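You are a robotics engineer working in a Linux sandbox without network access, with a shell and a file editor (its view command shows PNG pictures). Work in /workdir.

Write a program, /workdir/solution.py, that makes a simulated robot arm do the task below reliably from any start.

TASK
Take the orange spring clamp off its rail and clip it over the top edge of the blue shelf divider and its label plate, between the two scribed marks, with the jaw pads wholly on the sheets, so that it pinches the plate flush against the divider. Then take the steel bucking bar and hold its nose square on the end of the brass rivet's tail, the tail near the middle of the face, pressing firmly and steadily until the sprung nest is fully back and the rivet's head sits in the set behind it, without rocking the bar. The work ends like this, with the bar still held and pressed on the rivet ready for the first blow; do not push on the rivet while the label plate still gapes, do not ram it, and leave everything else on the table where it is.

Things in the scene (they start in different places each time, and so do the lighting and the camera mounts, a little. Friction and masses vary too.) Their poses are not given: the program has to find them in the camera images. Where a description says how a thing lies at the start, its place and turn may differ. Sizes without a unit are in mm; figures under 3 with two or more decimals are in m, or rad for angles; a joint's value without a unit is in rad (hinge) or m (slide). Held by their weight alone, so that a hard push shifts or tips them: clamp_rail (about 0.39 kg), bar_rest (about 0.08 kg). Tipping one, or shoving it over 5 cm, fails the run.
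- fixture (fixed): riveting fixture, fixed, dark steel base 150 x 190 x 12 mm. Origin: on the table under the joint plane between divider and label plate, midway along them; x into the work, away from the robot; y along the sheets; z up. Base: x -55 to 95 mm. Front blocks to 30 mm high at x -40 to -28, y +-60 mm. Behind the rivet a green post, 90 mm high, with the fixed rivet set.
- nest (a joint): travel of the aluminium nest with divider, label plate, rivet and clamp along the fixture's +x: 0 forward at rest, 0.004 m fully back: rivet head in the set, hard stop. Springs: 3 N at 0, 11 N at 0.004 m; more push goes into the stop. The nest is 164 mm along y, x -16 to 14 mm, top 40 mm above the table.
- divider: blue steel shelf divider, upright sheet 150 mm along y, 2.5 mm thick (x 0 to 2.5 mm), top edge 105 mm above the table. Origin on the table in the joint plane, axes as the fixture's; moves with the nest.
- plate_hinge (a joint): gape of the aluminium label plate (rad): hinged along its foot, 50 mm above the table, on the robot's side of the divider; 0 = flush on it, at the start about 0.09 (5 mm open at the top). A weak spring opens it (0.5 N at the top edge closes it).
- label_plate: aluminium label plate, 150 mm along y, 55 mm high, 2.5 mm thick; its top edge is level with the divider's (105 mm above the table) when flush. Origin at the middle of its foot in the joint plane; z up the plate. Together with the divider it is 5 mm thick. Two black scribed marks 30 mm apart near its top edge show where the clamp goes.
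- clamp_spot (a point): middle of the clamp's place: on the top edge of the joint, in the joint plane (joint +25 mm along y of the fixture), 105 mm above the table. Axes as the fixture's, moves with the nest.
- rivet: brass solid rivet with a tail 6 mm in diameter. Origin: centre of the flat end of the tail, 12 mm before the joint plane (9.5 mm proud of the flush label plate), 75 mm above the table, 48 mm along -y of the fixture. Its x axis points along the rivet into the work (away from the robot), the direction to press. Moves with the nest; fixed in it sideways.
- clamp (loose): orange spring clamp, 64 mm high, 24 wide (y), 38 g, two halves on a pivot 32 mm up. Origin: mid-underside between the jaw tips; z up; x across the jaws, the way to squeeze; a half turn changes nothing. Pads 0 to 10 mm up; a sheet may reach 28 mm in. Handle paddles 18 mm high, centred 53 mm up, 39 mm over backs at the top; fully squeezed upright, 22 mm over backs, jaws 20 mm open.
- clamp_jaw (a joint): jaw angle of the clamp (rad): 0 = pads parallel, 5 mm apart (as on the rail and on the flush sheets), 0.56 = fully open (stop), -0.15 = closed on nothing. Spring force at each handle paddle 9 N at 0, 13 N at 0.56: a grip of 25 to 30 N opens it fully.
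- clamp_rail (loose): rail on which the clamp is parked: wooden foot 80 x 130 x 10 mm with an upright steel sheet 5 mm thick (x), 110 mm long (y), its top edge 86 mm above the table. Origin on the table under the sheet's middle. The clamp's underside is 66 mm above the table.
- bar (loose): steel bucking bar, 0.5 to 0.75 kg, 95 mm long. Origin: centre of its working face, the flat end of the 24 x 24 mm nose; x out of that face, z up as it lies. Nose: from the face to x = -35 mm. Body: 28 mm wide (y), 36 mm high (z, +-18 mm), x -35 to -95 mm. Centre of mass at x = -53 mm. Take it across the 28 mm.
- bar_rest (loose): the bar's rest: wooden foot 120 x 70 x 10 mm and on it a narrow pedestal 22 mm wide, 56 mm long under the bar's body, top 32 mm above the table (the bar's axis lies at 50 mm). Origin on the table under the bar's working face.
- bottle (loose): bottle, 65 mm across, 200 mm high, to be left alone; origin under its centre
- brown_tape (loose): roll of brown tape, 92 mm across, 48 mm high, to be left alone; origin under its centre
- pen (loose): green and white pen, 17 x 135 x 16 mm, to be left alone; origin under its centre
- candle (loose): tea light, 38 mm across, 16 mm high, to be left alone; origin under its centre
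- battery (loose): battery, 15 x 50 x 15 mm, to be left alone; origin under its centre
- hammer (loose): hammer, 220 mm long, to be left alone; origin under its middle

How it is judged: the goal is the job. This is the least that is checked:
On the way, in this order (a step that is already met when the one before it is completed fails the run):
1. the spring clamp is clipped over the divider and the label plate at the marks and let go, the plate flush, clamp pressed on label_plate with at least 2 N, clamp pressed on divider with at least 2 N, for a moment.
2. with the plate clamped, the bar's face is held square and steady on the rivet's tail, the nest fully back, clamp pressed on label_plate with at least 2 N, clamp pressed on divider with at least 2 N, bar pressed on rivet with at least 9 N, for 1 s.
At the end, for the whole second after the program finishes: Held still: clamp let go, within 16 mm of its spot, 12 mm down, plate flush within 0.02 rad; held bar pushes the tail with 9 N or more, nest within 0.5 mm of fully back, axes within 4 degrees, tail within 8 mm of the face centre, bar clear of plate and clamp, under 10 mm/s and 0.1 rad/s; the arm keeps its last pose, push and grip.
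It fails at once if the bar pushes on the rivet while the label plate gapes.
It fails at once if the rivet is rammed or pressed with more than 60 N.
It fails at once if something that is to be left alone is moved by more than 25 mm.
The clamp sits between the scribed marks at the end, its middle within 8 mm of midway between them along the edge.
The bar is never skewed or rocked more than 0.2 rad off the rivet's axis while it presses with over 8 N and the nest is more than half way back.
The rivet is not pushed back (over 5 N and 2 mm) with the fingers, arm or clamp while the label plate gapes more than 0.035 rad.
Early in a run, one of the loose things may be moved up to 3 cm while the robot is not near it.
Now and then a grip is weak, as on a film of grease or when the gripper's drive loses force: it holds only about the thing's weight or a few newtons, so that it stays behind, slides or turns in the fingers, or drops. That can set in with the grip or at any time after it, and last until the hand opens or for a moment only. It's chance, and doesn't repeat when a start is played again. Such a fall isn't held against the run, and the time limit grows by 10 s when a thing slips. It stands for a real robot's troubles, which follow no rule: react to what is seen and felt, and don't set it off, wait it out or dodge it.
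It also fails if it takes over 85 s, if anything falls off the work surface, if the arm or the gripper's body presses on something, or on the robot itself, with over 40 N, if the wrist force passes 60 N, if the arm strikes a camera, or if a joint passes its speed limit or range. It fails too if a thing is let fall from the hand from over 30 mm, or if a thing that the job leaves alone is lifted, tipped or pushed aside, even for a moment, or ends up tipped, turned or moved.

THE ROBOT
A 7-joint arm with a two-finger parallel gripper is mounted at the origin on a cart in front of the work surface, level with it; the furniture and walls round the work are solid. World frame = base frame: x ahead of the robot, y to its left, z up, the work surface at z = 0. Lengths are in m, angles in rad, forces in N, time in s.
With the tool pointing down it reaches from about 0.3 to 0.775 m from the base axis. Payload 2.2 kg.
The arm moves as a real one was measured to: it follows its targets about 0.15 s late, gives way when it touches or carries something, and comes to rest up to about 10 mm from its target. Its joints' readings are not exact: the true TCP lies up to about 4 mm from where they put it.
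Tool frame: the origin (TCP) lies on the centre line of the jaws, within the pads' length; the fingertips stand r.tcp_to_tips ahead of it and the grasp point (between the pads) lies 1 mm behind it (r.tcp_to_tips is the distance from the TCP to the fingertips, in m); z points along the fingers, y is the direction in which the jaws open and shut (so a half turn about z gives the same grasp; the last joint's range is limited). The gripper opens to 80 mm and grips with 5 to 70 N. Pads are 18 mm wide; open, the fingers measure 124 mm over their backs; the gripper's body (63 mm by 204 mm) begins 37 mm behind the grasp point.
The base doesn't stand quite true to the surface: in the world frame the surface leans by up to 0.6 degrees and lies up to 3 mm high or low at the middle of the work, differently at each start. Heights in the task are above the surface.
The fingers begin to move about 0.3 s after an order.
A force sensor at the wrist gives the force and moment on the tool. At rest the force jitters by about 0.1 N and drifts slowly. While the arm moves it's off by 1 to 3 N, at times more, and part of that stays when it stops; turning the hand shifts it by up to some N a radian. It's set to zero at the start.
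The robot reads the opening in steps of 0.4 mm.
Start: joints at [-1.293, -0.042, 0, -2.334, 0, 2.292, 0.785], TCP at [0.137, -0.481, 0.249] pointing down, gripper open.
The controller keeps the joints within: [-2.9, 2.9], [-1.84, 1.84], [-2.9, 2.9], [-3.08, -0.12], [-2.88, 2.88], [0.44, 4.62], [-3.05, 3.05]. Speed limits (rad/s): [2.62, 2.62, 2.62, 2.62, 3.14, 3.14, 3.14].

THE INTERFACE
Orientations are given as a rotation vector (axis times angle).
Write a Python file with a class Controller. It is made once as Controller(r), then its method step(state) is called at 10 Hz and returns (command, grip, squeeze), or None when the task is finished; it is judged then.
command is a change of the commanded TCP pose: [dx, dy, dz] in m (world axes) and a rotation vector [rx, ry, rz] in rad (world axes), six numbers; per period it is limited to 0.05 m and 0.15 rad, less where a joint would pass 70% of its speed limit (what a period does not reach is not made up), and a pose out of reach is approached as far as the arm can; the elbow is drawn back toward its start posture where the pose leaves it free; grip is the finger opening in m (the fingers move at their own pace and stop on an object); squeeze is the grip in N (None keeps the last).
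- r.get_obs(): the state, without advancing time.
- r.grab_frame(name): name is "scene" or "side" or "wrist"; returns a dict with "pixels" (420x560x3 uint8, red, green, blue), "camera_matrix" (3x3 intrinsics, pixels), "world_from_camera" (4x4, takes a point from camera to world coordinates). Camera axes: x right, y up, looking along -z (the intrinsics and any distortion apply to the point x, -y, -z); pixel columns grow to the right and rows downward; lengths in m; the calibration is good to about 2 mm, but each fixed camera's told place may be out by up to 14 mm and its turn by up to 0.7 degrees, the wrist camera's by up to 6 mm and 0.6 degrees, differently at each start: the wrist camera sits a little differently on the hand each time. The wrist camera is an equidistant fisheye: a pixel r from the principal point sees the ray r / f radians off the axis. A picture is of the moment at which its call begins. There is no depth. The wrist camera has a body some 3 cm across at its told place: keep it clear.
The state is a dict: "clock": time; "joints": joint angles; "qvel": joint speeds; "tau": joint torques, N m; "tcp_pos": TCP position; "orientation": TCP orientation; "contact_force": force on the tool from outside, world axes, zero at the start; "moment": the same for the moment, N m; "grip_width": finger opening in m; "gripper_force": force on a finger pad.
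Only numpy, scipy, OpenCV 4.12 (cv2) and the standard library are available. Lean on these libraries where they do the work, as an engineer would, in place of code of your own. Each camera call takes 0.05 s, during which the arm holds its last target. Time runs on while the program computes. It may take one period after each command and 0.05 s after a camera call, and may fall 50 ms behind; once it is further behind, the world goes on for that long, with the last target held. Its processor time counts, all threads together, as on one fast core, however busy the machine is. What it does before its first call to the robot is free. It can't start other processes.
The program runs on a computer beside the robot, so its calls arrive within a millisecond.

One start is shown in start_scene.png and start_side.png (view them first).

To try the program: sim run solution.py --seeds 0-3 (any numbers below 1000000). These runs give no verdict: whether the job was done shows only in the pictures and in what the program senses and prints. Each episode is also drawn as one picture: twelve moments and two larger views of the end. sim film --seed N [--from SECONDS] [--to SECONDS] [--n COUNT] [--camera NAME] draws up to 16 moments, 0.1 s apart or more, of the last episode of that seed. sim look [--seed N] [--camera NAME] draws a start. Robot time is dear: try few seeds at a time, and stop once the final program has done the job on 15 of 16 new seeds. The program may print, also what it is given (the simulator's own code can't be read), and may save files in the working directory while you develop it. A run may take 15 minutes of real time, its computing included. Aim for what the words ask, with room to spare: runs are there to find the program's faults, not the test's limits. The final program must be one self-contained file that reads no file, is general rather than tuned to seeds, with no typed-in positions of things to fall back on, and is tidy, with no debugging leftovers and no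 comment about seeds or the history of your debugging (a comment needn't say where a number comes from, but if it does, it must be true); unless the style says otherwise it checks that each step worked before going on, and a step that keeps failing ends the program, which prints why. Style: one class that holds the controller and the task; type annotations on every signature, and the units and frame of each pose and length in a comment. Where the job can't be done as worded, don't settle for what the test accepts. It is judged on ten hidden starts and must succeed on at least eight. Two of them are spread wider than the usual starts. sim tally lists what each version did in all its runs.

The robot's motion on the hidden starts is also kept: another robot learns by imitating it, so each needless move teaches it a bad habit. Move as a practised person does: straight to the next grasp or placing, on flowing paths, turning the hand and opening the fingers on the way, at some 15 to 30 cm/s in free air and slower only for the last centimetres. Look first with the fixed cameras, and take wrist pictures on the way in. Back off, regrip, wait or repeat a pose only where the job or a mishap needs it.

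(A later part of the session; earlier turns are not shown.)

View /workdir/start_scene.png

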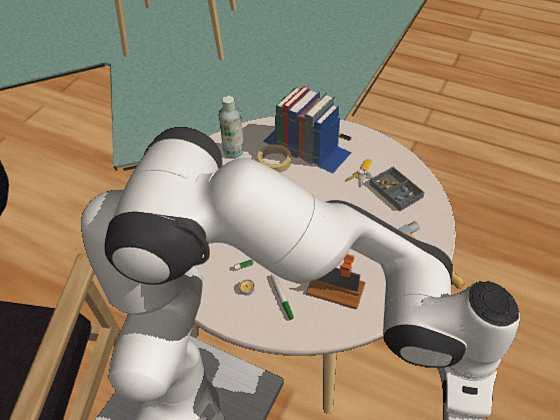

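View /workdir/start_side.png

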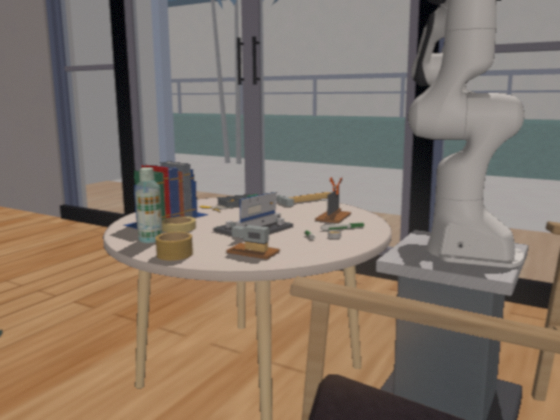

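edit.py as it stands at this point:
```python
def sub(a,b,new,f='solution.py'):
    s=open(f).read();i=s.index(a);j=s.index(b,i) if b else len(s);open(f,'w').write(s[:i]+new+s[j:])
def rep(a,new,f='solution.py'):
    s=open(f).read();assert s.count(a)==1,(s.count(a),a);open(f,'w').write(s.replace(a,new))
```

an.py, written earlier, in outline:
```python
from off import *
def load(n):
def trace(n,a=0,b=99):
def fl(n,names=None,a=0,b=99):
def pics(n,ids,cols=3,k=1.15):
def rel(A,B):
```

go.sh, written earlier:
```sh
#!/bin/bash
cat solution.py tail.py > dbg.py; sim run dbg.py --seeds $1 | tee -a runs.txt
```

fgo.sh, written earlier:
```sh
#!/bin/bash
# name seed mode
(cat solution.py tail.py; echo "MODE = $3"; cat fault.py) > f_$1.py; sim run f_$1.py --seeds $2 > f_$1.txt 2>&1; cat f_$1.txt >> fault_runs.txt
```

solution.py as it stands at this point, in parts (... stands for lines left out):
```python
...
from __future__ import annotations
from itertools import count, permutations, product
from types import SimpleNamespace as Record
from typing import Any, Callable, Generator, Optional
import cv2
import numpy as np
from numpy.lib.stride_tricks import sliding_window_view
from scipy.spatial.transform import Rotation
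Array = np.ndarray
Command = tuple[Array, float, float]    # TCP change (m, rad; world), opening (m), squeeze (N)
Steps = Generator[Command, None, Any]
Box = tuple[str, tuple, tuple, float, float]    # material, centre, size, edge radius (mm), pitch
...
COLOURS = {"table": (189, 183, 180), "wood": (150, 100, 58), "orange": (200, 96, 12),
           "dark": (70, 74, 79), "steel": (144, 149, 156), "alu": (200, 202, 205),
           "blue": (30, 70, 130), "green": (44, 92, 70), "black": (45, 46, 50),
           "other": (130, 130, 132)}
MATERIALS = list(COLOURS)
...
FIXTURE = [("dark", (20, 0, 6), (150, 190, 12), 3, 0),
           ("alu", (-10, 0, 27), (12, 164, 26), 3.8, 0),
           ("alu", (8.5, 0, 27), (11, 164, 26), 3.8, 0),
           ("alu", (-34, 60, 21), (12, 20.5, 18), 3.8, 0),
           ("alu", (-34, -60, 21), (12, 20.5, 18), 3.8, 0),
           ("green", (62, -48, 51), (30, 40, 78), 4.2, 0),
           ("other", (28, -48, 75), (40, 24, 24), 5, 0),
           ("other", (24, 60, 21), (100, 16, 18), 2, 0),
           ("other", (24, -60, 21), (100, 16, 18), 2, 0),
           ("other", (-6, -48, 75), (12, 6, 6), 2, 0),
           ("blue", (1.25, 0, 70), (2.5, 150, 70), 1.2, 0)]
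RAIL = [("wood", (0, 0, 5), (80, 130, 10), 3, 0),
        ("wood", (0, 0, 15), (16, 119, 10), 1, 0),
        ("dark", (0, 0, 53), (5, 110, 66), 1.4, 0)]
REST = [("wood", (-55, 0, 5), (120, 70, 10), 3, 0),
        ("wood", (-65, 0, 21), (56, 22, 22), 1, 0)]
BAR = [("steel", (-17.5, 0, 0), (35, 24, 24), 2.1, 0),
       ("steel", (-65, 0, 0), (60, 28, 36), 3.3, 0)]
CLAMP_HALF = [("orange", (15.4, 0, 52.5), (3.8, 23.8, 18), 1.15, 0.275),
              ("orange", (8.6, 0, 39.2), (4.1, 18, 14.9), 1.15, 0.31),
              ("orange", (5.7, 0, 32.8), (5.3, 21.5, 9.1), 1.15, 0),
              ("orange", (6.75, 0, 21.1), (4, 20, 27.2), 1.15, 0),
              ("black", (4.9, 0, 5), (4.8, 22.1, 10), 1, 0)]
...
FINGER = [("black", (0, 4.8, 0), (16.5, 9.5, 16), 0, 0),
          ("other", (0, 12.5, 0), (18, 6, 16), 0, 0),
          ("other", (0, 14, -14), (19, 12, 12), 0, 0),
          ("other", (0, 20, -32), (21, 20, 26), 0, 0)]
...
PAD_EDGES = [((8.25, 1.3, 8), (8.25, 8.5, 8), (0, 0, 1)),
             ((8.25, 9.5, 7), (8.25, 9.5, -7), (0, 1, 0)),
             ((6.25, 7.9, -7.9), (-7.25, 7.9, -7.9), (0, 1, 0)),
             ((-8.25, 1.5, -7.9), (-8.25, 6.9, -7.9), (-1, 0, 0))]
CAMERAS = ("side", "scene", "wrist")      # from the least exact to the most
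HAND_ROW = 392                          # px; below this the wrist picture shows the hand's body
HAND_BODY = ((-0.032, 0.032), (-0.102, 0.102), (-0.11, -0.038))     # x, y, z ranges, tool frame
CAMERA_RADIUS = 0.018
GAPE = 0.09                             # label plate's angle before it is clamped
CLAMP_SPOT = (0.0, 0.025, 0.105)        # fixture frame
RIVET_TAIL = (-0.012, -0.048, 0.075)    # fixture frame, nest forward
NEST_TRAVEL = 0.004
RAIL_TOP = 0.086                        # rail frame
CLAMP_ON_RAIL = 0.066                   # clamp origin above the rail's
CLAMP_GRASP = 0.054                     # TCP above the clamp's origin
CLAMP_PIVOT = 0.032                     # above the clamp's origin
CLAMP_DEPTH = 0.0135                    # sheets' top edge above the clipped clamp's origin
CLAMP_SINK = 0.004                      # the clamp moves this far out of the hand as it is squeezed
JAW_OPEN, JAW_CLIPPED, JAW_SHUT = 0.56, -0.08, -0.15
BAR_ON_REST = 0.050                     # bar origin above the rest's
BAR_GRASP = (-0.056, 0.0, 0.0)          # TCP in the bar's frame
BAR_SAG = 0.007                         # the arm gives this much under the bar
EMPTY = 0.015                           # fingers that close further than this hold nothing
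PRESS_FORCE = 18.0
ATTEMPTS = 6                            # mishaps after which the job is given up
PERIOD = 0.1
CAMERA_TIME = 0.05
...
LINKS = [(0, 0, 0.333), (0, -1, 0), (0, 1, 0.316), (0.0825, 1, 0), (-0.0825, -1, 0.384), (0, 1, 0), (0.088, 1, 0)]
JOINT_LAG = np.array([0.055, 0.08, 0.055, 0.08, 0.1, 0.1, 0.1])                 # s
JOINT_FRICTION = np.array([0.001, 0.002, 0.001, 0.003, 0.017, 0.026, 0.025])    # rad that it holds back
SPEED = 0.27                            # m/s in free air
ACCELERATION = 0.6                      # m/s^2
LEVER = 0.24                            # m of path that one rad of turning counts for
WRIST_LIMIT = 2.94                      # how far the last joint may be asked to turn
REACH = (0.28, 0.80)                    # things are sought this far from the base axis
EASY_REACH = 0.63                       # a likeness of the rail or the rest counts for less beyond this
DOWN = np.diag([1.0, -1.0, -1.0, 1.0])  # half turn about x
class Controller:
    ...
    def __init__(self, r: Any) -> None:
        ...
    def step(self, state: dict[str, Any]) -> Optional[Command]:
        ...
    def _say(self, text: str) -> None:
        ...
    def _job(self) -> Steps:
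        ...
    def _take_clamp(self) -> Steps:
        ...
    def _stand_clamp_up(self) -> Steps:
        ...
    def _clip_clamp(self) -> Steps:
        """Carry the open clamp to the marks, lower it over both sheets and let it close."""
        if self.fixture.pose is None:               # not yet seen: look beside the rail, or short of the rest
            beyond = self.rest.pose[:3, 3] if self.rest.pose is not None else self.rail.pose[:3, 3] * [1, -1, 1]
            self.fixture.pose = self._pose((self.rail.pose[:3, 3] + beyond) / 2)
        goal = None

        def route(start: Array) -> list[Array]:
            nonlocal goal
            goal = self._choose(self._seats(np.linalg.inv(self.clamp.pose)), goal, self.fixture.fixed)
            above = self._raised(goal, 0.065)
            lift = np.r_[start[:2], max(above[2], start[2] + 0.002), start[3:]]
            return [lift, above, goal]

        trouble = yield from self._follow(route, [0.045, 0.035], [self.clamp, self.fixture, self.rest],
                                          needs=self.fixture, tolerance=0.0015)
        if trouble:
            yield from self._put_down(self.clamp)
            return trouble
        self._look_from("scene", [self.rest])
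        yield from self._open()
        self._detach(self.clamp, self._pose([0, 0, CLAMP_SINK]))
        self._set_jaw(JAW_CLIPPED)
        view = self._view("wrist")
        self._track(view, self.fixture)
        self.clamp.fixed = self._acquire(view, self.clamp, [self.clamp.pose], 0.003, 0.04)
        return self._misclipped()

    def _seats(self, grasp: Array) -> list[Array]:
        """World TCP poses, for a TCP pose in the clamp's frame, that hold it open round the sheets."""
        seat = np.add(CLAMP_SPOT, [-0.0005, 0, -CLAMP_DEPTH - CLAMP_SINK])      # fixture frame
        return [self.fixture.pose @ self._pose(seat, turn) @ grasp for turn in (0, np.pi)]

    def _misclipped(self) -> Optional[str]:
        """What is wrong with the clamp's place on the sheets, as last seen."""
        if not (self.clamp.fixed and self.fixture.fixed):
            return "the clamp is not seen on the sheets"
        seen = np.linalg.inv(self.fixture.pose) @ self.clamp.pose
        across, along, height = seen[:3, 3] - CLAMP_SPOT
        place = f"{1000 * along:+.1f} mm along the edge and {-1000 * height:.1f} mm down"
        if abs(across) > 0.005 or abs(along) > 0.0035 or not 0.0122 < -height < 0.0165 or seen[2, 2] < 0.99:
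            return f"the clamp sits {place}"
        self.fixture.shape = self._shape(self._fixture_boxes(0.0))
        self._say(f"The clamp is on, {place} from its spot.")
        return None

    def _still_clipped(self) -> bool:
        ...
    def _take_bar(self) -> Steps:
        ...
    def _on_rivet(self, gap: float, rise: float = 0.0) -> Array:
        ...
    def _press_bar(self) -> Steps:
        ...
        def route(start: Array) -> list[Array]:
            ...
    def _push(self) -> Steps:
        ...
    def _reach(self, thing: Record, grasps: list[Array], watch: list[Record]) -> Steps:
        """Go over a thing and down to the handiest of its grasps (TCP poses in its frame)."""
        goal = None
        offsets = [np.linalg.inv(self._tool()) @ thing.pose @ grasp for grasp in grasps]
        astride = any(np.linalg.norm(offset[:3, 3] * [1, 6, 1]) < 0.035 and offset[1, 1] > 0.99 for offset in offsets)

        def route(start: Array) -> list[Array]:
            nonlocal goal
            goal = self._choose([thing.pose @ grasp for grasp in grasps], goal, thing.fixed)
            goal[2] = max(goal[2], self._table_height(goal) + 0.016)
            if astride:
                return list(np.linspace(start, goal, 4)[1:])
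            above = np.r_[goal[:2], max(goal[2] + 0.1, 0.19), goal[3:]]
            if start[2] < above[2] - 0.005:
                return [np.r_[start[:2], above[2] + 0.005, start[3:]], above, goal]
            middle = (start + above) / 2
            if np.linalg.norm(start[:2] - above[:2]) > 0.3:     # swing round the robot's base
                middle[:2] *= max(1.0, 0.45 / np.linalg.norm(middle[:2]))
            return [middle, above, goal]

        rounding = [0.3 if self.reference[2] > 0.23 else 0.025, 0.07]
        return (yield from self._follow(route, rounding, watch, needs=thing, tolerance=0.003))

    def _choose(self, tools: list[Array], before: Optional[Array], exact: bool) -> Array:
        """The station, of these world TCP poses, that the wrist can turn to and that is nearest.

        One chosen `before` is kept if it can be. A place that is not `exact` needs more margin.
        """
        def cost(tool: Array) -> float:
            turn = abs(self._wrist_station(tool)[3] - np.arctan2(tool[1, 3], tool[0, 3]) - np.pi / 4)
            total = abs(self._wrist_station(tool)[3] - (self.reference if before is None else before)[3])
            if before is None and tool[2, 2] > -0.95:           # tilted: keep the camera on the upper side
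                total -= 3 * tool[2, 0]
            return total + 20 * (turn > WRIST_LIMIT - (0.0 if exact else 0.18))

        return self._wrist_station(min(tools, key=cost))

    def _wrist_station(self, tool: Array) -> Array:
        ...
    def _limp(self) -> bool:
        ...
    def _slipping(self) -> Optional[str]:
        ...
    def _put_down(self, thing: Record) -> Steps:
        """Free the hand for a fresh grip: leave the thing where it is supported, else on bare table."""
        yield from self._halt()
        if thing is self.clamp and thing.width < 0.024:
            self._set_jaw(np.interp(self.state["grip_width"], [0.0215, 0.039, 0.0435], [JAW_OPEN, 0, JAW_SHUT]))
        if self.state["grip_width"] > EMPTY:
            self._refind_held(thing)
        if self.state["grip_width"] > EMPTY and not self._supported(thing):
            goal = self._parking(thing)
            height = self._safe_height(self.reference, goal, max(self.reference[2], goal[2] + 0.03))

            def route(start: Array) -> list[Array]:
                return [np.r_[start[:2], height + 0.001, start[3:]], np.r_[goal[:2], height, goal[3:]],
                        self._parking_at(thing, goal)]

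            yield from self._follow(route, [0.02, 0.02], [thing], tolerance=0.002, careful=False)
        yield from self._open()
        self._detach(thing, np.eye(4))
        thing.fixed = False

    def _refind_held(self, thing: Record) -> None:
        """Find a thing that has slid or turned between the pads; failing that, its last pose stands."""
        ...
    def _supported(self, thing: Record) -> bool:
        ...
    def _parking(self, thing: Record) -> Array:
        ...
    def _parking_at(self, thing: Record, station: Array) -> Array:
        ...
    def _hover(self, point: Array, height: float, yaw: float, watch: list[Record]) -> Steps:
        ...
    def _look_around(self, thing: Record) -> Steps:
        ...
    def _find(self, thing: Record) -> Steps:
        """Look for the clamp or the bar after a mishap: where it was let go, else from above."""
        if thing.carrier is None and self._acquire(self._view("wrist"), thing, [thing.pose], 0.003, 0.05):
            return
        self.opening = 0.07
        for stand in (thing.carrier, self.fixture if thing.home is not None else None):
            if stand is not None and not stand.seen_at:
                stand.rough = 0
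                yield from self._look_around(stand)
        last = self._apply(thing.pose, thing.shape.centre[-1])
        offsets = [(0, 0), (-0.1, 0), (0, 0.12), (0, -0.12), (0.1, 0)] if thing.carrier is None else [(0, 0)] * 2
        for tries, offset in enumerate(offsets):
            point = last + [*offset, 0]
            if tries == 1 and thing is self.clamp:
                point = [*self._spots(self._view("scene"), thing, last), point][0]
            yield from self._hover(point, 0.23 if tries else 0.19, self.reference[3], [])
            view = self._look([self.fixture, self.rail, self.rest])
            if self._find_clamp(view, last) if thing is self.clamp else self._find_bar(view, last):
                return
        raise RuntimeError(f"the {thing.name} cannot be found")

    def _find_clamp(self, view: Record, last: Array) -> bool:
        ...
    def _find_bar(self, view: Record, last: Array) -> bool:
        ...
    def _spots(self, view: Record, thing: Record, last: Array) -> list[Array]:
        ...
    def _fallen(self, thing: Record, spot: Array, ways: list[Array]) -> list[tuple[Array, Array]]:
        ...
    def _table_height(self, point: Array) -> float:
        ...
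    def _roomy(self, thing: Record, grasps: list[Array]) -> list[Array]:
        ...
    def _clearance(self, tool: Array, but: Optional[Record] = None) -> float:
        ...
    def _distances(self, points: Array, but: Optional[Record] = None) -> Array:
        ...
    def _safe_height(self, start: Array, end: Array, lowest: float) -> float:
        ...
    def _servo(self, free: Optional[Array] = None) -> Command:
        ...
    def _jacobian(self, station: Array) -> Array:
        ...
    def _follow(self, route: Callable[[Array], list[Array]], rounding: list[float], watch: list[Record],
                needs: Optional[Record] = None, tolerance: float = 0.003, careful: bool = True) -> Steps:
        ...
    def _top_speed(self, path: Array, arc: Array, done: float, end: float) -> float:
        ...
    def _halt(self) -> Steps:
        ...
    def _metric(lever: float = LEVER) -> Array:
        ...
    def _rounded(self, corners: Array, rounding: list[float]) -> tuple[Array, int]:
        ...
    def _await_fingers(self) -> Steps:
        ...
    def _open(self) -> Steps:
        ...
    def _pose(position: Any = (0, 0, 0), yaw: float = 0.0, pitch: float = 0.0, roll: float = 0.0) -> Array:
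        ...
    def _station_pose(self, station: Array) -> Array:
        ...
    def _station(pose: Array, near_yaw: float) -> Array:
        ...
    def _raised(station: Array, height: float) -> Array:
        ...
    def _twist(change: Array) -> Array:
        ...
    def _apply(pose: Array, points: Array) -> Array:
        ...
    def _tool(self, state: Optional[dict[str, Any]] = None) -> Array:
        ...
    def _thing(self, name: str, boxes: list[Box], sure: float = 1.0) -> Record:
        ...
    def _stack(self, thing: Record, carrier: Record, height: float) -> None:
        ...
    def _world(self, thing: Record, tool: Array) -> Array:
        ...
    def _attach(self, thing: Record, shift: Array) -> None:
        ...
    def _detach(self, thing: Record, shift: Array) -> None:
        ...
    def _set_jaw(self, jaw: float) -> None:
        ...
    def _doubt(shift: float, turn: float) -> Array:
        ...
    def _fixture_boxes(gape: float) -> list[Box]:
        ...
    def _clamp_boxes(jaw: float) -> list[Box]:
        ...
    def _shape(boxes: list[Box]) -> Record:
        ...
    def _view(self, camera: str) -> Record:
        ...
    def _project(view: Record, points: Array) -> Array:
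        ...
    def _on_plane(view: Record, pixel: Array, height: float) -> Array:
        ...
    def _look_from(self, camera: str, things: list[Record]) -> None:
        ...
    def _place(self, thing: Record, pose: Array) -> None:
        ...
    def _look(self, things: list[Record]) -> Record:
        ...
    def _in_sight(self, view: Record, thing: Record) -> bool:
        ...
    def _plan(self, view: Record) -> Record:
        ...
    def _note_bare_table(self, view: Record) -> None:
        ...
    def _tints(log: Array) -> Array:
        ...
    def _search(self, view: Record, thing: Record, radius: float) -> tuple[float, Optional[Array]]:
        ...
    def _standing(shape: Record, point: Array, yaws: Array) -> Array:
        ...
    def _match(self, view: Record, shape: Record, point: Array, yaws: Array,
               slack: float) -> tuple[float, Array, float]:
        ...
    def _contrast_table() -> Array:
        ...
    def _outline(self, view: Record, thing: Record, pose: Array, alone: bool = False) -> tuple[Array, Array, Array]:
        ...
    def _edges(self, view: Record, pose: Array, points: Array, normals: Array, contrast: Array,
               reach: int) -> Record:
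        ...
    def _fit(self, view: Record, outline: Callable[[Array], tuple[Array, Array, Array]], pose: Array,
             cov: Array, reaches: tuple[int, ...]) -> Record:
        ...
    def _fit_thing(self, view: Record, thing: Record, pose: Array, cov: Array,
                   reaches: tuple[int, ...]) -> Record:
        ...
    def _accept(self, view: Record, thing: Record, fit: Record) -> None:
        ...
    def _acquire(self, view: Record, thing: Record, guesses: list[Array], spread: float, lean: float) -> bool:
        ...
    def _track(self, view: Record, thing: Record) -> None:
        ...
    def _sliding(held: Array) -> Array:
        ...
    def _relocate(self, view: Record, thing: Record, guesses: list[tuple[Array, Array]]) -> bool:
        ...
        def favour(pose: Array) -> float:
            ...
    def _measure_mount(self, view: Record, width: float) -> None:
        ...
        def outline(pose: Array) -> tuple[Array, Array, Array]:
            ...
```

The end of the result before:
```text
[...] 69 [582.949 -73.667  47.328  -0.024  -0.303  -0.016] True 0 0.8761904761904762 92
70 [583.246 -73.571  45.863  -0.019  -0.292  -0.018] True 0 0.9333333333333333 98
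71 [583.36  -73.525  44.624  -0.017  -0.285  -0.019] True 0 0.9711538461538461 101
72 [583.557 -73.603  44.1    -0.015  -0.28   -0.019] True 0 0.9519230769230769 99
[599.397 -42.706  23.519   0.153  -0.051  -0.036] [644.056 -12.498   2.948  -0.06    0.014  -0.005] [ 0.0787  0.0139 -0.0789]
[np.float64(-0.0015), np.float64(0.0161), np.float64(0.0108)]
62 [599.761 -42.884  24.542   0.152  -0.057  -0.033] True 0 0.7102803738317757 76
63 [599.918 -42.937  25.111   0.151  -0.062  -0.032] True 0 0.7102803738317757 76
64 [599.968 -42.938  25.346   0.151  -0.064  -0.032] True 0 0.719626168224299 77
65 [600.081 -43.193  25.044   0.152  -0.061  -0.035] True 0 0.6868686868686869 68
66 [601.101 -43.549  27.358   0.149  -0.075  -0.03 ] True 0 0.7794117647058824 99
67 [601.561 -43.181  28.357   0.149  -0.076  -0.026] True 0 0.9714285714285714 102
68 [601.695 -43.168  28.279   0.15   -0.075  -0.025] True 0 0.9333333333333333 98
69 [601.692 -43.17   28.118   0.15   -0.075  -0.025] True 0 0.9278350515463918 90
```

```bash
cd /workdir && export OMP_NUM_THREADS=1; cat > e6.py <<'EOF'
from edit import *
rep('''        offsets = [np.linalg.inv(self._tool()) @ thing.pose @ grasp for grasp in grasps]
        astride = any(np.linalg.norm(offset[:3, 3] * [1, 6, 1]) < 0.035 and offset[1, 1] > 0.99 for offset in offsets)
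''','''        astride = self._astride([thing.pose @ grasp for grasp in grasps])
''')
rep('''    def _choose(self''','''    def _astride(self, tools: list[Array]) -> bool:
        """Whether one of these world TCP poses is a short move away, in the plane between the jaws."""
        offsets = np.linalg.inv(self._tool()) @ tools
        return bool(np.any((np.linalg.norm(offsets[:, :3, 3] * [1, 6, 1], axis=1) < 0.035) & (offsets[:, 1, 1] > 0.99)))

    def _choose(self''')
rep('''        goal = None

        def route(start: Array) -> list[Array]:
            nonlocal goal
            goal = self._choose(self._seats(np.linalg.inv(self.clamp.pose)), goal, self.fixture.fixed)
''','''        goal, astride = None, self._astride(self._seats())

        def route(start: Array) -> list[Array]:
            nonlocal goal
            goal = self._choose(self._seats(), goal, self.fixture.fixed)
            if astride:
                return list(np.linspace(start, goal, 4)[1:])
''')
rep('''        goal = None
        astride = self._astride([thing.pose''','''        goal, astride = None, self._astride([thing.pose''')
sub('    def _seats(','    def _misclipped','''    def _seats(self) -> list[Array]:
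        """The two world TCP poses that hold the open clamp round the sheets."""
        seat = np.add(CLAMP_SPOT, [-0.0005, 0, -CLAMP_DEPTH - CLAMP_SINK])      # fixture frame
        return [self.fixture.pose @ self._pose(seat, turn) @ np.linalg.inv(self.clamp.pose) for turn in (0, np.pi)]

''')
rep('''        if thing.carrier is None and self._acquire(self._view("wrist"), thing, [thing.pose], 0.003, 0.05):
            return
''','''        if thing.seen_at and self._acquire(self._view("wrist"), thing, [thing.pose], 0.003, 0.05):
            return
''')
rep('''        if self.state["grip_width"] > EMPTY and not self._supported(thing):
''','''        supported = self._supported(thing)
        if self.state["grip_width"] > EMPTY and not supported:
''')
rep('''        self._detach(thing, np.eye(4))
        thing.fixed = False
''','''        self._detach(thing, np.eye(4))
        thing.fixed = False
        if thing is self.clamp:
            self._set_jaw(JAW_CLIPPED if supported else JAW_SHUT)
''')
rep('CLAMP_DEPTH = 0.0135 ','CLAMP_DEPTH = 0.0136 ')
EOF
python e6.py
./fgo.sh a 16 "('bar','push','drop')" & ./fgo.sh b 17 "('bar','grip','grease')" & ./fgo.sh c 20 "('clamp',2,'limp')" & ./fgo.sh d 21 "('clamp',22,'limp')" & wait; cat f_[abcd].txt; sim tally | tail -5
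```

```text
seed 16: ran (44.91 s, 1.11 s of it while the program computed)
  peaks (forces smoothed over 0.04 s; joint_speed as a share of its limit): {'wrist_N': 18.71, 'joint_speed': 0.35}
  printed:
     10.5 s  The clamp is on, +0.4 mm along the edge and 14.9 mm down from its spot.
    FAULT ('bar', 'push', 'drop') 19.47
     22.2 s  Trying again: the bar slid in the fingers.
     36.4 s  Trying again: the bar sat badly (18 N, 2.8 mm back, 4.7 mm off centre, 6.2 degrees off square).
     43.4 s  The bar is on the rivet: 18 N, 3.8 mm back, 1.3 mm off centre, 1.2 degrees off square.
    log d/r21883_2830.pkl
seed 16 drawn, picture: /workdir/pics/film_31_16.png
1 run
seed 17: ran (33.31 s, 0.16 s of it while the program computed)
  peaks (forces smoothed over 0.04 s; joint_speed as a share of its limit): {'wrist_N': 17.79, 'joint_speed': 0.42}
  printed:
     12.1 s  The clamp is on, +0.1 mm along the edge and 13.9 mm down from its spot.
    FAULT ('bar', 'grip', 'grease') 16.4
     24.7 s  Trying again: the bar slid in the fingers.
     31.8 s  The bar is on the rivet: 18 N, 4.6 mm back, 1.2 mm off centre, 1.0 degrees off square.
    log d/r21777_2832.pkl
seed 17 drawn, picture: /workdir/pics/film_32_17.png
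1 run
seed 20: ran (36.86 s, 0.56 s of it while the program computed)
  peaks (forces smoothed over 0.04 s; joint_speed as a share of its limit): {'wrist_N': 18.35, 'joint_speed': 0.39}
  printed:
    FAULT ('clamp', 2, 'limp') 6.21
     10.0 s  Trying again: the grip on the clamp gave way.
     25.0 s  The clamp is on, +0.2 mm along the edge and 14.4 mm down from its spot.
     35.4 s  The bar is on the rivet: 18 N, 5.0 mm back, 1.2 mm off centre, 0.9 degrees off square.
    log d/r21803_2838.pkl
seed 20 drawn, picture: /workdir/pics/film_34_20.png
1 run
seed 21: ran (29.13 s, 0.43 s of it while the program computed)
  peaks (forces smoothed over 0.04 s; joint_speed as a share of its limit): {'wrist_N': 18.39, 'joint_speed': 0.29}
  printed:
    FAULT ('clamp', 22, 'limp') 10.05
     11.2 s  Trying again: the grip on the clamp gave way.
     16.8 s  The clamp is on, -0.3 mm along the edge and 13.9 mm down from its spot.
     27.7 s  The bar is on the rivet: 18 N, 4.6 mm back, 1.4 mm off centre, 1.0 degrees off square.
    log d/r21753_2840.pkl
seed 21 drawn, picture: /workdir/pics/film_33_21.png
1 run
version 17, f_d.py: 1 runs, on seeds 21; peak wrist force 18 N, highest fall 0 mm, largest shift of a thing to be left alone 2 mm
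version 18, f_b.py: 1 runs, on seeds 17; peak wrist force 18 N, highest fall 0 mm, largest shift of a thing to be left alone 2 mm
version 19, f_c.py: 1 runs, on seeds 20; peak wrist force 18 N, highest fall 0 mm, largest shift of a thing to be left alone 3 mm
version 20, f_a.py: 1 runs, on seeds 16; peak wrist force 19 N, highest fall 10 mm, largest shift of a thing to be left alone 3 mm
The program as it stands hasn't run.
```

```bash
cd /workdir && export OMP_NUM_THREADS=1; python -c "
from an import *
trace(2830,26,37); fl(2830,['bar'],29,37); print(); trace(2838,6,21)
" | cut -c1-170 | awk 'NR%3==0 || /^f/'; python -c "
from an import *
def ids(n,ts):
    log,fr,fits=load(n);T=np.array([f[1]['clock'] if f[0]=='wrist' else -9 for f in fr]);return [int(abs(T-t).argmin()) for t in ts]
pics(2830,ids(2830,[27,29.5,32,33.5,35.5,43]),3,1.0)"
```

View /workdir/m.png

```text
26.31 f73  cpu   4 [533.8 -52.6  27. ] ref [537.1 -53.1  20. ] 0.16 err [ 1.9 -1.1 -3.8 21.2 -1.1 -6. ] F [ 1.2  0.8 -0. ] w55.9 g0
26.61 f73  cpu   3 [536.1 -52.2  26. ] ref [537.1 -53.1  20. ] 0.16 err [ 0.9 -0.6 -5.1  6.  -5.6 -2.3] F [0.9 1.4 0.4] w55.9 g0
26.91 f73  cpu   4 [536.4 -53.2  20.4] ref [537.1 -53.1  20. ] 0.16 err [ 0.2  0.2  0.5 -2.6 -1.1  0.6] F [1.6 1.  0.2] w55.9 g0
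27.21 f73  cpu   2 [537.7 -53.   19.7] ref [537.1 -53.1  20. ] 0.16 err [-0.5 -0.   0.3 -5.4 -0.9  2.2] F [1.1 0.8 0.4] w49.9 g0
27.51 f73  cpu   3 [537.7 -53.2  19.7] ref [537.1 -53.1  20. ] 0.16 err [-0.4  0.2  0.4 -6.2 -1.1  2.8] F [0.6 0.9 1. ] w28.0 g68
27.86 f74  cpu   7 [537.  -53.7  19.9] ref [533.3 -52.8  64.3] 0.13 err [  1.4   1.2   2.2 -23.9 -16.    5.7] F [ 1.8  1.9 -4.5] w28.0 g68
28.21 f76  cpu  39 [539.1 -57.6  62.4] ref [523.8 -52.3  82.7] -0.08 err [-8.   5.9 -6.3 49.  22.7 -4. ] F [ 1.9 -0.2 -6.8] w28.0 g68
28.61 f77  cpu   7 [524.  -55.8  76.4] ref [549.8 -53.9  76. ] -0.09 err [  3.2   3.5   7.5 -16.4 -37.2  14.2] F [ 0.   0.1 -6.6] w28.0 g68
28.96 f79  cpu  64 [545.7 -52.6  73.3] ref [561.6 -54.7  76.2] -0.09 err [  2.3  -1.2   2.  -25.5 -15.2  10. ] F [ 1.8  0.  -7.5] w28.0 g68
29.31 f79  cpu   0 [556.  -53.5  75.1] ref [561.6 -54.7  76.2] -0.09 err [  4.8  -1.    1.2 -13.8  -5.9   6.3] F [ 1.3  1.  -6.4] w28.0 g68
29.61 f79  cpu   3 [559.5 -54.3  75.9] ref [564.6 -54.8  76.2] -0.09 err [ 0.   0.1 -0.1 -3.2 -0.3  3.6] F [ 0.3  0.8 -6.2] w28.0 g68
29.96 f80  cpu   2 [562.9 -55.1  75.5] ref [569.1 -55.1  76.2] -0.09 err [ 0.   0.3  1.  -0.2 -3.3  1.7] F [-0.5  0.5 -5.7] w28.0 g68
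30.26 f81  cpu  32 [564.2 -55.   75.4] ref [578.  -55.7  76.2] -0.09 err [ 0.   0.2  0.9  1.6 -9.8 -0.1] F [-4.2  0.5 -6.4] w28.0 g68
30.61 f81  cpu   4 [567.  -55.2  75.4] ref [587.  -56.2  76.1] -0.09 err [  0.    0.1   1.    2.2 -12.8  -1.3] F [-9.7  0.1 -4.6] w28.0 g68
30.96 f82  cpu   2 [567.9 -55.3  75.1] ref [591.3 -56.5  76.1] -0.09 err [  0.    0.2   0.9   3.1 -15.2  -1.8] F [-16.6   0.6  -3.1] w28.0 g68
31.31 f83  cpu   0 [567.9 -55.3  75.2] ref [591.3 -56.5  76.1] -0.09 err [  0.    0.2   0.9   3.1 -15.2  -1.8] F [-17.4   0.8  -3. ] w28.0 g68
31.61 f84  cpu  39 [567.9 -55.3  75.2] ref [591.3 -56.5  76.1] -0.09 err [  0.    0.2   0.9   3.1 -15.2  -1.8] F [-17.3   0.6  -3.2] w28.0 g68
31.96 f84  cpu   0 [567.9 -55.3  75.2] ref [591.3 -56.5  76.1] -0.09 err [  0.    0.2   0.9   3.1 -15.2  -1.8] F [-17.5   0.7  -3. ] w28.0 g68
32.31 f85  cpu   0 [567.9 -55.3  75.2] ref [591.3 -56.5  76.1] -0.09 err [  0.    0.2   0.9   3.1 -15.2  -1.8] F [-17.3   0.9  -3.1] w28.0 g68
32.61 f85  cpu   0 [562.7 -54.1  72.2] ref [550.6 -54.   76.2] -0.09 err [-0.1 -1.1  6.1  5.5  3.3 -4. ] F [ 0.4  1.1 -6.1] w28.0 g68
33.12 f87  cpu   4 [554.8 -53.1  75.9] ref [532.2 -30.7  76.9] -0.09 err [-3.2 -1.  -0.4  7.2 15.9 -6.3] F [ 1.5 -0.  -5.8] w28.0 g68
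33.48 f89  cpu  62 [527.6 -20.3  72.8] ref [500.1   9.9  58.4] -0.09 err [  9.  -12.2   6.3  33.3 -17.5 -28.3] F [ 2.7 -0.5 -7.8] w28.0 g68
33.88 f90  cpu   6 [507.3   5.5  71.4] ref [500.  10.  46.] -0.09 err [ -7.    7.1 -13.9  12.3  51.3  -4.2] F [ 0.8  0.8 -6.1] w28.0 g68
34.23 f92  cpu  43 [498.1   7.3  50.6] ref [500.   10.   32.7] -0.09 err [-0.3  1.2 -3.2 -7.1 19.4 -0.1] F [ 0.2  1.  -7.6] w28.0 g68
34.62 f93  cpu   2 [501.7   8.9  37.3] ref [500.  10.  25.] -0.09 err [-0.6  0.9 -1.7 -4.2  4.4  0.6] F [ 1.2  1.4 -7.8] w28.0 g68
34.98 f94  cpu   5 [500.2   9.7  27.1] ref [500.   10.   18.6] -0.08 err [ 0.3  0.1 -1.3 -1.8 -5.6  0.8] F [ 0.6  0.4 -6.3] w28.0 g68
35.27 f94  cpu   2 [500.6   9.9  20.8] ref [500.   10.   18.6] -0.08 err [-1.1 -0.  -1.8 -0.1 -0.1 -0.3] F [ 0.7  0.9 -6. ] w28.0 g68
35.58 f94  cpu   2 [500.7   9.9  20.1] ref [500.   10.   18.6] -0.08 err [-0.7  0.  -1.1 -0.1 -0.  -0.2] F [ 1.   0.5 -6.1] w28.0 g68
35.88 f94  cpu   3 [500.2  10.   18.5] ref [500.   10.   18.6] -0.08 err [-0.3 -0.1  0.3 -0.3  0.1  0. ] F [ 0.9  0.6 -6.5] w28.0 g68
36.17 f94  cpu   1 [504.5  10.1  20.7] ref [500.   10.   18.6] -0.08 err [-4.3 -0.1 -2.   0.6 12.9 -1.3] F [0.7 0.9 0.5] w53.3 g0
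36.58 f97  cpu  39 [502.   10.1  19.5] ref [505.7   9.6  19.3] -0.09 err [-1.3 -0.2 -0.5 -0.2  7.6 -0.5] F [1.4 0.9 0.3] w55.9 g0
36.98 f98  cpu   8 [497.4  10.5  13.9] ref [510.    9.5  19.7] -0.09 err [  7.9  -0.9   5.5   1.4 -34.1  -1.3] F [ 0.9  0.9 -0.7] w55.9 g0
f80 29.81 bar     H 26/50/83 0.52 [62.1 -0.2 16.7] [-0.017 -0.295 -0.03 ]
f80 29.81 bar     H 46/59/90 0.78 [64.8 -0.  11.1] [-0.015 -0.193 -0.032]
f81 30.26 bar     H 47/56/87 0.84 [64.6 -0.  10.9] [-0.014 -0.187 -0.034]
f82 30.71 bar     H 41/56/87 0.73 [64.5 -0.1 10.6] [-0.013 -0.181 -0.035]
f82 30.71 bar     H 39/55/87 0.71 [64.6  0.   9.2] [-0.014 -0.161 -0.034]
f83 31.16 bar     H 38/56/87 0.68 [64.3 -0.1 10.5] [-0.012 -0.178 -0.036]
f83 31.16 bar     H 37/55/87 0.67 [64.5 -0.   9. ] [-0.013 -0.157 -0.034]
f84 31.61 bar     H 39/55/86 0.71 [64.3 -0.2 10.5] [-0.013 -0.176 -0.036]
f84 31.61 bar     H 39/55/87 0.71 [64.4 -0.1  9.2] [-0.013 -0.156 -0.035]
f85 32.06 bar     H 39/55/86 0.71 [64.3 -0.3 10.4] [-0.013 -0.174 -0.036]
f85 32.06 bar     H 40/55/87 0.73 [64.4 -0.2  9.5] [-0.013 -0.157 -0.036]
f86 32.71 bar     H 37/54/82 0.69 [67.7  0.2 11.1] [-0.009 -0.177 -0.042]
f86 32.71 bar     H 36/50/83 0.72 [65.2  0.3 10. ] [-0.015 -0.193 -0.026]
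f86 32.71 bar     H 18/29/40 0.62 [ 23.4   0.1 -24.1] [-0.033  0.967 -0.063]
f86 32.71 bar     H 40/67/89 0.60 [73.2  1.3  8.6] [ 0.027 -0.07  -0.051]
f86 32.71 bar     H 6/14/36 0.43 [ 45.2  -0.2 -56. ] [-0.02   0.849 -0.051]
f86 32.71 bar     H 13/17/25 0.76 [ 31.1  -0.1 -27.9] [-0.032  0.904 -0.055]
f86 32.71 bar     H 49/61/90 0.80 [65.7  0.5  9.7] [ 0.001 -0.145 -0.038]
f86 32.71 bar     H 32/58/86 0.55 [65.5  0.3  2.1] [-0.006 -0.01  -0.044]
f86 32.71 bar     H 48/61/89 0.79 [65.6  0.5  9.9] [ 0.006 -0.131 -0.048]
f86 32.71 bar     H 27/62/88 0.44 [53.3  0.2 39.8] [ 0.004 -0.808 -0.055]
f86 32.71 bar     H 26/51/85 0.51 [54.6  0.1 35.7] [-0.015 -0.737 -0.03 ]
f86 32.71 bar     H 28/59/86 0.47 [64.2  0.4 -2.3] [-0.006  0.074 -0.045]
f87 32.98 bar     H 50/61/89 0.82 [65.6  0.5  9.7] [ 0.003 -0.141 -0.04 ]
f88 33.23 bar     H 42/61/91 0.69 [65.6  0.6  9.3] [ 0.004 -0.138 -0.037]
f88 33.23 bar     H 48/61/92 0.79 [64.7  0.7  9.1] [ 0.002 -0.146 -0.031]
f89 33.48 bar     H 34/63/93 0.54 [65.   0.8  8.9] [ 0.005 -0.136 -0.035]
f89 33.48 bar     H 44/61/93 0.72 [64.8  0.9  8.5] [ 0.003 -0.149 -0.03 ]
f90 33.73 bar     H 40/62/92 0.65 [65.5  0.8  8.9] [ 0.005 -0.134 -0.036]
f90 33.73 bar     H 55/63/93 0.87 [65.9  1.2  6.7] [ 0.004 -0.123 -0.03 ]
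f91 33.98 bar     H 55/61/92 0.90 [66.   1.3  6.2] [ 0.004 -0.124 -0.024]
f92 34.23 bar     H 56/62/93 0.90 [66.1  1.3  6.1] [ 0.004 -0.124 -0.021]
f93 34.48 bar     H 54/61/92 0.89 [66.1  1.4  6. ] [ 0.004 -0.125 -0.02 ]
f94 34.73 bar     H 55/61/92 0.90 [66.1  1.4  5.9] [ 0.004 -0.125 -0.019]
f95 36.38 bar       68/73/106 0.93 [566.2   4.2  19.9] [-0.092  0.002 -0.014]
f97 36.58 bar       68/74/106 0.92 [566.2   4.2  19.8] [-0.092  0.001 -0.015]
f98 36.83 bar       70/75/105 0.93 [566.1   4.3  19.6] [-0.092  0.002 -0.015]
 6.11 f20  cpu   1 [440.7  94.  116.2] ref [443.4  94.5 167.8] -1.6 err [ 4.5  0.8  4.9 -2.4 -4.6 23.9] F [ 0.6  1.  -1.4] w21.5 g45
 6.46 f21  cpu   0 [450.   90.6 172.4] ref [443.4  94.5 167.8] -1.6 err [ -7.5   3.4 -11.8  -0.3   2.3  -2.2] F [ 1.  -1.9  1.7] w42.7 g5
 6.97 f23  cpu   4 [439.   94.6 157.6] ref [442.1  62.1 168.4] -1.6 err [  4.    1.3  10.4 -10.5  -5.1  -0.7] F [-0.2  0.1  0.2] w42.7 g5
 7.33 f25  cpu  46 [446.8  45.2 160.5] ref [440.1  12.9 160.1] -1.6 err [ -4.8  16.7   8.1 -22.5  -8.1  -6.2] F [ 0.7  1.1 -1.2] w42.7 g5
 7.72 f26  cpu   2 [438.8  18.9 153.1] ref [440.  10. 112.] -1.6 err [  2.1  -7.6   5.5 -22.9  -6.4   1.9] F [0.7 0.9 0. ] w42.7 g5
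 8.07 f28  cpu  42 [431.6  18.2 106.1] ref [440.   10.   88.6] -1.6 err [ 7.  -8.2 10.  12.5 -3.3 -4.3] F [ 0.7  0.3 -0.1] w42.7 g5
 8.47 f29  cpu   6 [441.8  13.7  96.4] ref [440.   10.   69.9] -1.6 err [-1.4 -3.3 -9.1 19.1 -3.2 -6.7] F [0.6 0.1 0.3] w42.7 g5
 8.82 f31  cpu  46 [439.1  11.6  75.6] ref [440.   10.   54.9] -1.6 err [ 0.3 -1.6 -3.1  8.1 -2.8 -1.8] F [-0.4  0.1 -0.5] w42.7 g5
 9.18 f31  cpu   0 [440.2  10.8  59.9] ref [440.   10.   52.8] -1.6 err [-0.6 -0.8 -3.4  4.4 -2.   0.2] F [-0.1  0.2 -1. ] w42.7 g5
 9.47 f31  cpu   5 [440.5  10.3  55.8] ref [440.   10.   52.8] -1.6 err [-0.5 -0.3 -2.7  4.2  0.1  0.7] F [ 0.7 -0.  -0.3] w42.7 g5
 9.78 f31  cpu   3 [442.9  10.2  55.5] ref [440.   10.   52.8] -1.6 err [ -5.3  -0.2  -3.7   1.9   0.5 -12.1] F [2.5 0.1 2.6] w22.7 g12
10.12 f33  cpu  30 [442.   10.   54.7] ref [440.   10.   81.3] -1.6 err [-0.3  0.1 -0.6 -5.9  1.8 -1.7] F [ 0.8 -0.5  1.5] w32.5 g8
10.53 f34  cpu   4 [437.9   7.3  77.4] ref [440.   10.  169.8] -1.6 err [  2.1   4.1  -3.4 -27.5  12.3  34.1] F [ 1.3 -1.1 -1.4] w68.8 g0
10.88 f36  cpu  92 [440.    5.7 179.8] ref [439.   14.4 262.4] -1.56 err [  4.6   4.6 -15.9 -24.5  12.7  36.3] F [-0.6 -0.1  0.6] w69.9 g0
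11.28 f37  cpu   5 [434.6  16.4 258.7] ref [434.   37.3 270.9] -1.32 err [  6.8  -2.8   4.1 -67.    8.1  20. ] F [-0.2  0.   2. ] w69.9 g0
11.62 f39  cpu  43 [431.1  43.8 258.9] ref [425.1  77.9 270.7] -0.91 err [   1.    -6.6   11.5 -107.3   -4.1   12.1] F [ 0.3 -1.1  0. ] w69.9 g0
12.03 f40  cpu   2 [425.9  86.3 260.1] ref [417.3 113.5 270.5] -0.55 err [ -0.8  -9.   10.2 -95.6  -4.8  10.6] F [-1.6 -0.6  0.4] w69.9 g0
12.38 f42  cpu  42 [417.5 120.9 260.5] ref [408.4 154.1 270.3] -0.13 err [ -0.1  -7.2   9.9 -95.8  -7.3   6.3] F [-0.7 -1.4 -0.4] w69.9 g0
12.78 f43  cpu   0 [406.6 161.5 262.8] ref [400.9 188.5 270.1] 0.22 err [  2.5  -7.9   7.1 -82.2   1.6   0.9] F [-0.9 -0.7 -0.6] w69.9 g0
13.12 f45  cpu  41 [394.8 191.  263.7] ref [396.5 208.7 270. ] 0.43 err [  6.3  -2.    6.3 -53.8   4.5   1.8] F [-3.  -0.9 -0.4] w69.9 g0
13.53 f46  cpu   1 [393.2 205.6 264.7] ref [395.3 214.  270. ] 0.48 err [2.3 2.7 4.9 5.8 8.6 1.2] F [-1.3 -2.7 -0.1] w69.9 g0
13.88 f47  cpu   2 [394.5 211.6 267.6] ref [395.2 214.7 269.9] 0.5 err [0.9 2.1 2.1 9.7 3.5 1.3] F [-1.2 -2.4 -1. ] w69.9 g0
14.18 f47  cpu   5 [397.1 210.6 269.3] ref [404.1 179.  256.6] 0.5 err [-3.   4.6 -0.5 -4.1  6.5  0.9] F [-2.2 -1.6  0.1] w69.9 g0
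14.47 f47  cpu   1 [411.2 166.4 256.7] ref [422.  107.3 228.4] 0.5 err [ -8.2  16.9   3.7 -17.6  -6.4   4. ] F [ 0.5 -1.1  1.9] w69.9 g0
14.78 f47  cpu   6 [428.   92.  225.3] ref [436.3  50.4 206. ] 0.5 err [ -7.7  18.2   6.1 -14.9  -5.3   0.2] F [ 0.4 -4.  -2.6] w69.9 g0
15.07 f47  cpu   2 [439.1  46.2 206.6] ref [442.8  24.5 195.8] 0.5 err [-3.7  4.4  0.5 -5.8 -4.3  0. ] F [-0.1 -2.9  0.2] w69.9 g0
15.38 f47  cpu   2 [443.9  28.4 200.2] ref [445.6  13.2 191.3] 0.5 err [-1.7 -3.3 -4.3 -0.7  1.   4.6] F [-0.7 -2.6  0.5] w69.9 g0
15.68 f48  cpu1753 [445.7  16.1 195.1] ref [446.2   9.7 190. ] 0.52 err [-0.3 -1.8 -2.5  4.2 -2.2  5.8] F [-0.4 -3.6 -0.9] w69.9 g0
16.46 f50  cpu  74 [445.8  11.7 191.4] ref [442.8   9.7 190. ] 0.87 err [  0.8  -2.1  -0.8 -71.8  -5.7   3.3] F [-1.7 -2.4 -0.3] w67.7 g0
16.86 f51  cpu   5 [443.1  12.  188.7] ref [439.1   9.7 189.9] 1.27 err [ -0.4  -2.4   1.8 -87.6  -4.3  -4.8] F [-0.9 -3.9 -0.4] w60.1 g0
17.21 f53  cpu  83 [439.6  12.1 184.2] ref [436.5   9.8 142.6] 1.54 err [  1.1  -2.6   5.8 -72.6   2.6  -4.6] F [ 0.5 -2.5  1.7] w60.1 g0
17.61 f54  cpu   3 [429.6  12.1 127.7] ref [436.4   9.9  85.2] 1.55 err [ 4.4 -2.1 20.5 25.5 -2.3  0.3] F [ 0.9 -5.5 -0.1] w60.1 g0
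17.96 f56  cpu  84 [433.1  11.8  82.8] ref [436.4   9.9  66.2] 1.55 err [ 0.1 -1.4  0.1 17.7 -9.   1.3] F [ 0.8 -3.3 -0.1] w60.1 g0
18.36 f57  cpu   7 [436.7   9.7  75.4] ref [436.3   9.9  54.5] 1.55 err [-0.1  0.4 -6.3  7.2 -3.3  2.5] F [ 0.8 -3.   0.2] w60.1 g0
18.71 f58  cpu   5 [436.1   9.8  58.4] ref [436.2   9.9  53.6] 1.55 err [-0.9  0.2 -3.   1.5 -2.9  0. ] F [ 0.4 -3.3 -0.2] w60.1 g0
19.01 f58  cpu   5 [437.    9.9  56.6] ref [436.2   9.9  53.6] 1.55 err [-0.8  0.1 -2.7  1.3  0.1 -0.6] F [ 0.8 -3.3 -0.1] w60.1 g0
19.31 f58  cpu   0 [436.6  10.1  53.9] ref [436.2   9.9  53.6] 1.55 err [-0.4 -0.1  0.2  1.7  1.4 -0.3] F [ 0.5 -3.5 -0.5] w60.1 g0
19.61 f58  cpu   1 [436.6  10.1  53.4] ref [436.2   9.9  53.6] 1.55 err [-0.3 -0.2  0.2  1.7  2.4 -0.1] F [ 0.4 -3.4 -0.4] w44.2 g0
19.91 f58  cpu   1 [441.8  10.1  56.3] ref [436.2   9.9  53.6] 1.55 err [-5.4 -0.3 -2.7  2.4  3.3 13.9] F [-0.5 -3.7 10.1] w21.5 g45
20.26 f59  cpu   5 [440.   10.2  56.3] ref [436.2   9.9 103.2] 1.55 err [-1.1 -0.5 -0.3 -0.2  2.9 -5.7] F [ 5.7 -3.   8.1] w21.5 g45
20.61 f61  cpu  69 [433.7  12.9 100.6] ref [444.6   5.1 202.5] 1.55 err [  3.9  -3.4  -4.4  -3.5   3.1 -52.9] F [-0.2 -4.1 -4.2] w21.5 g45
```

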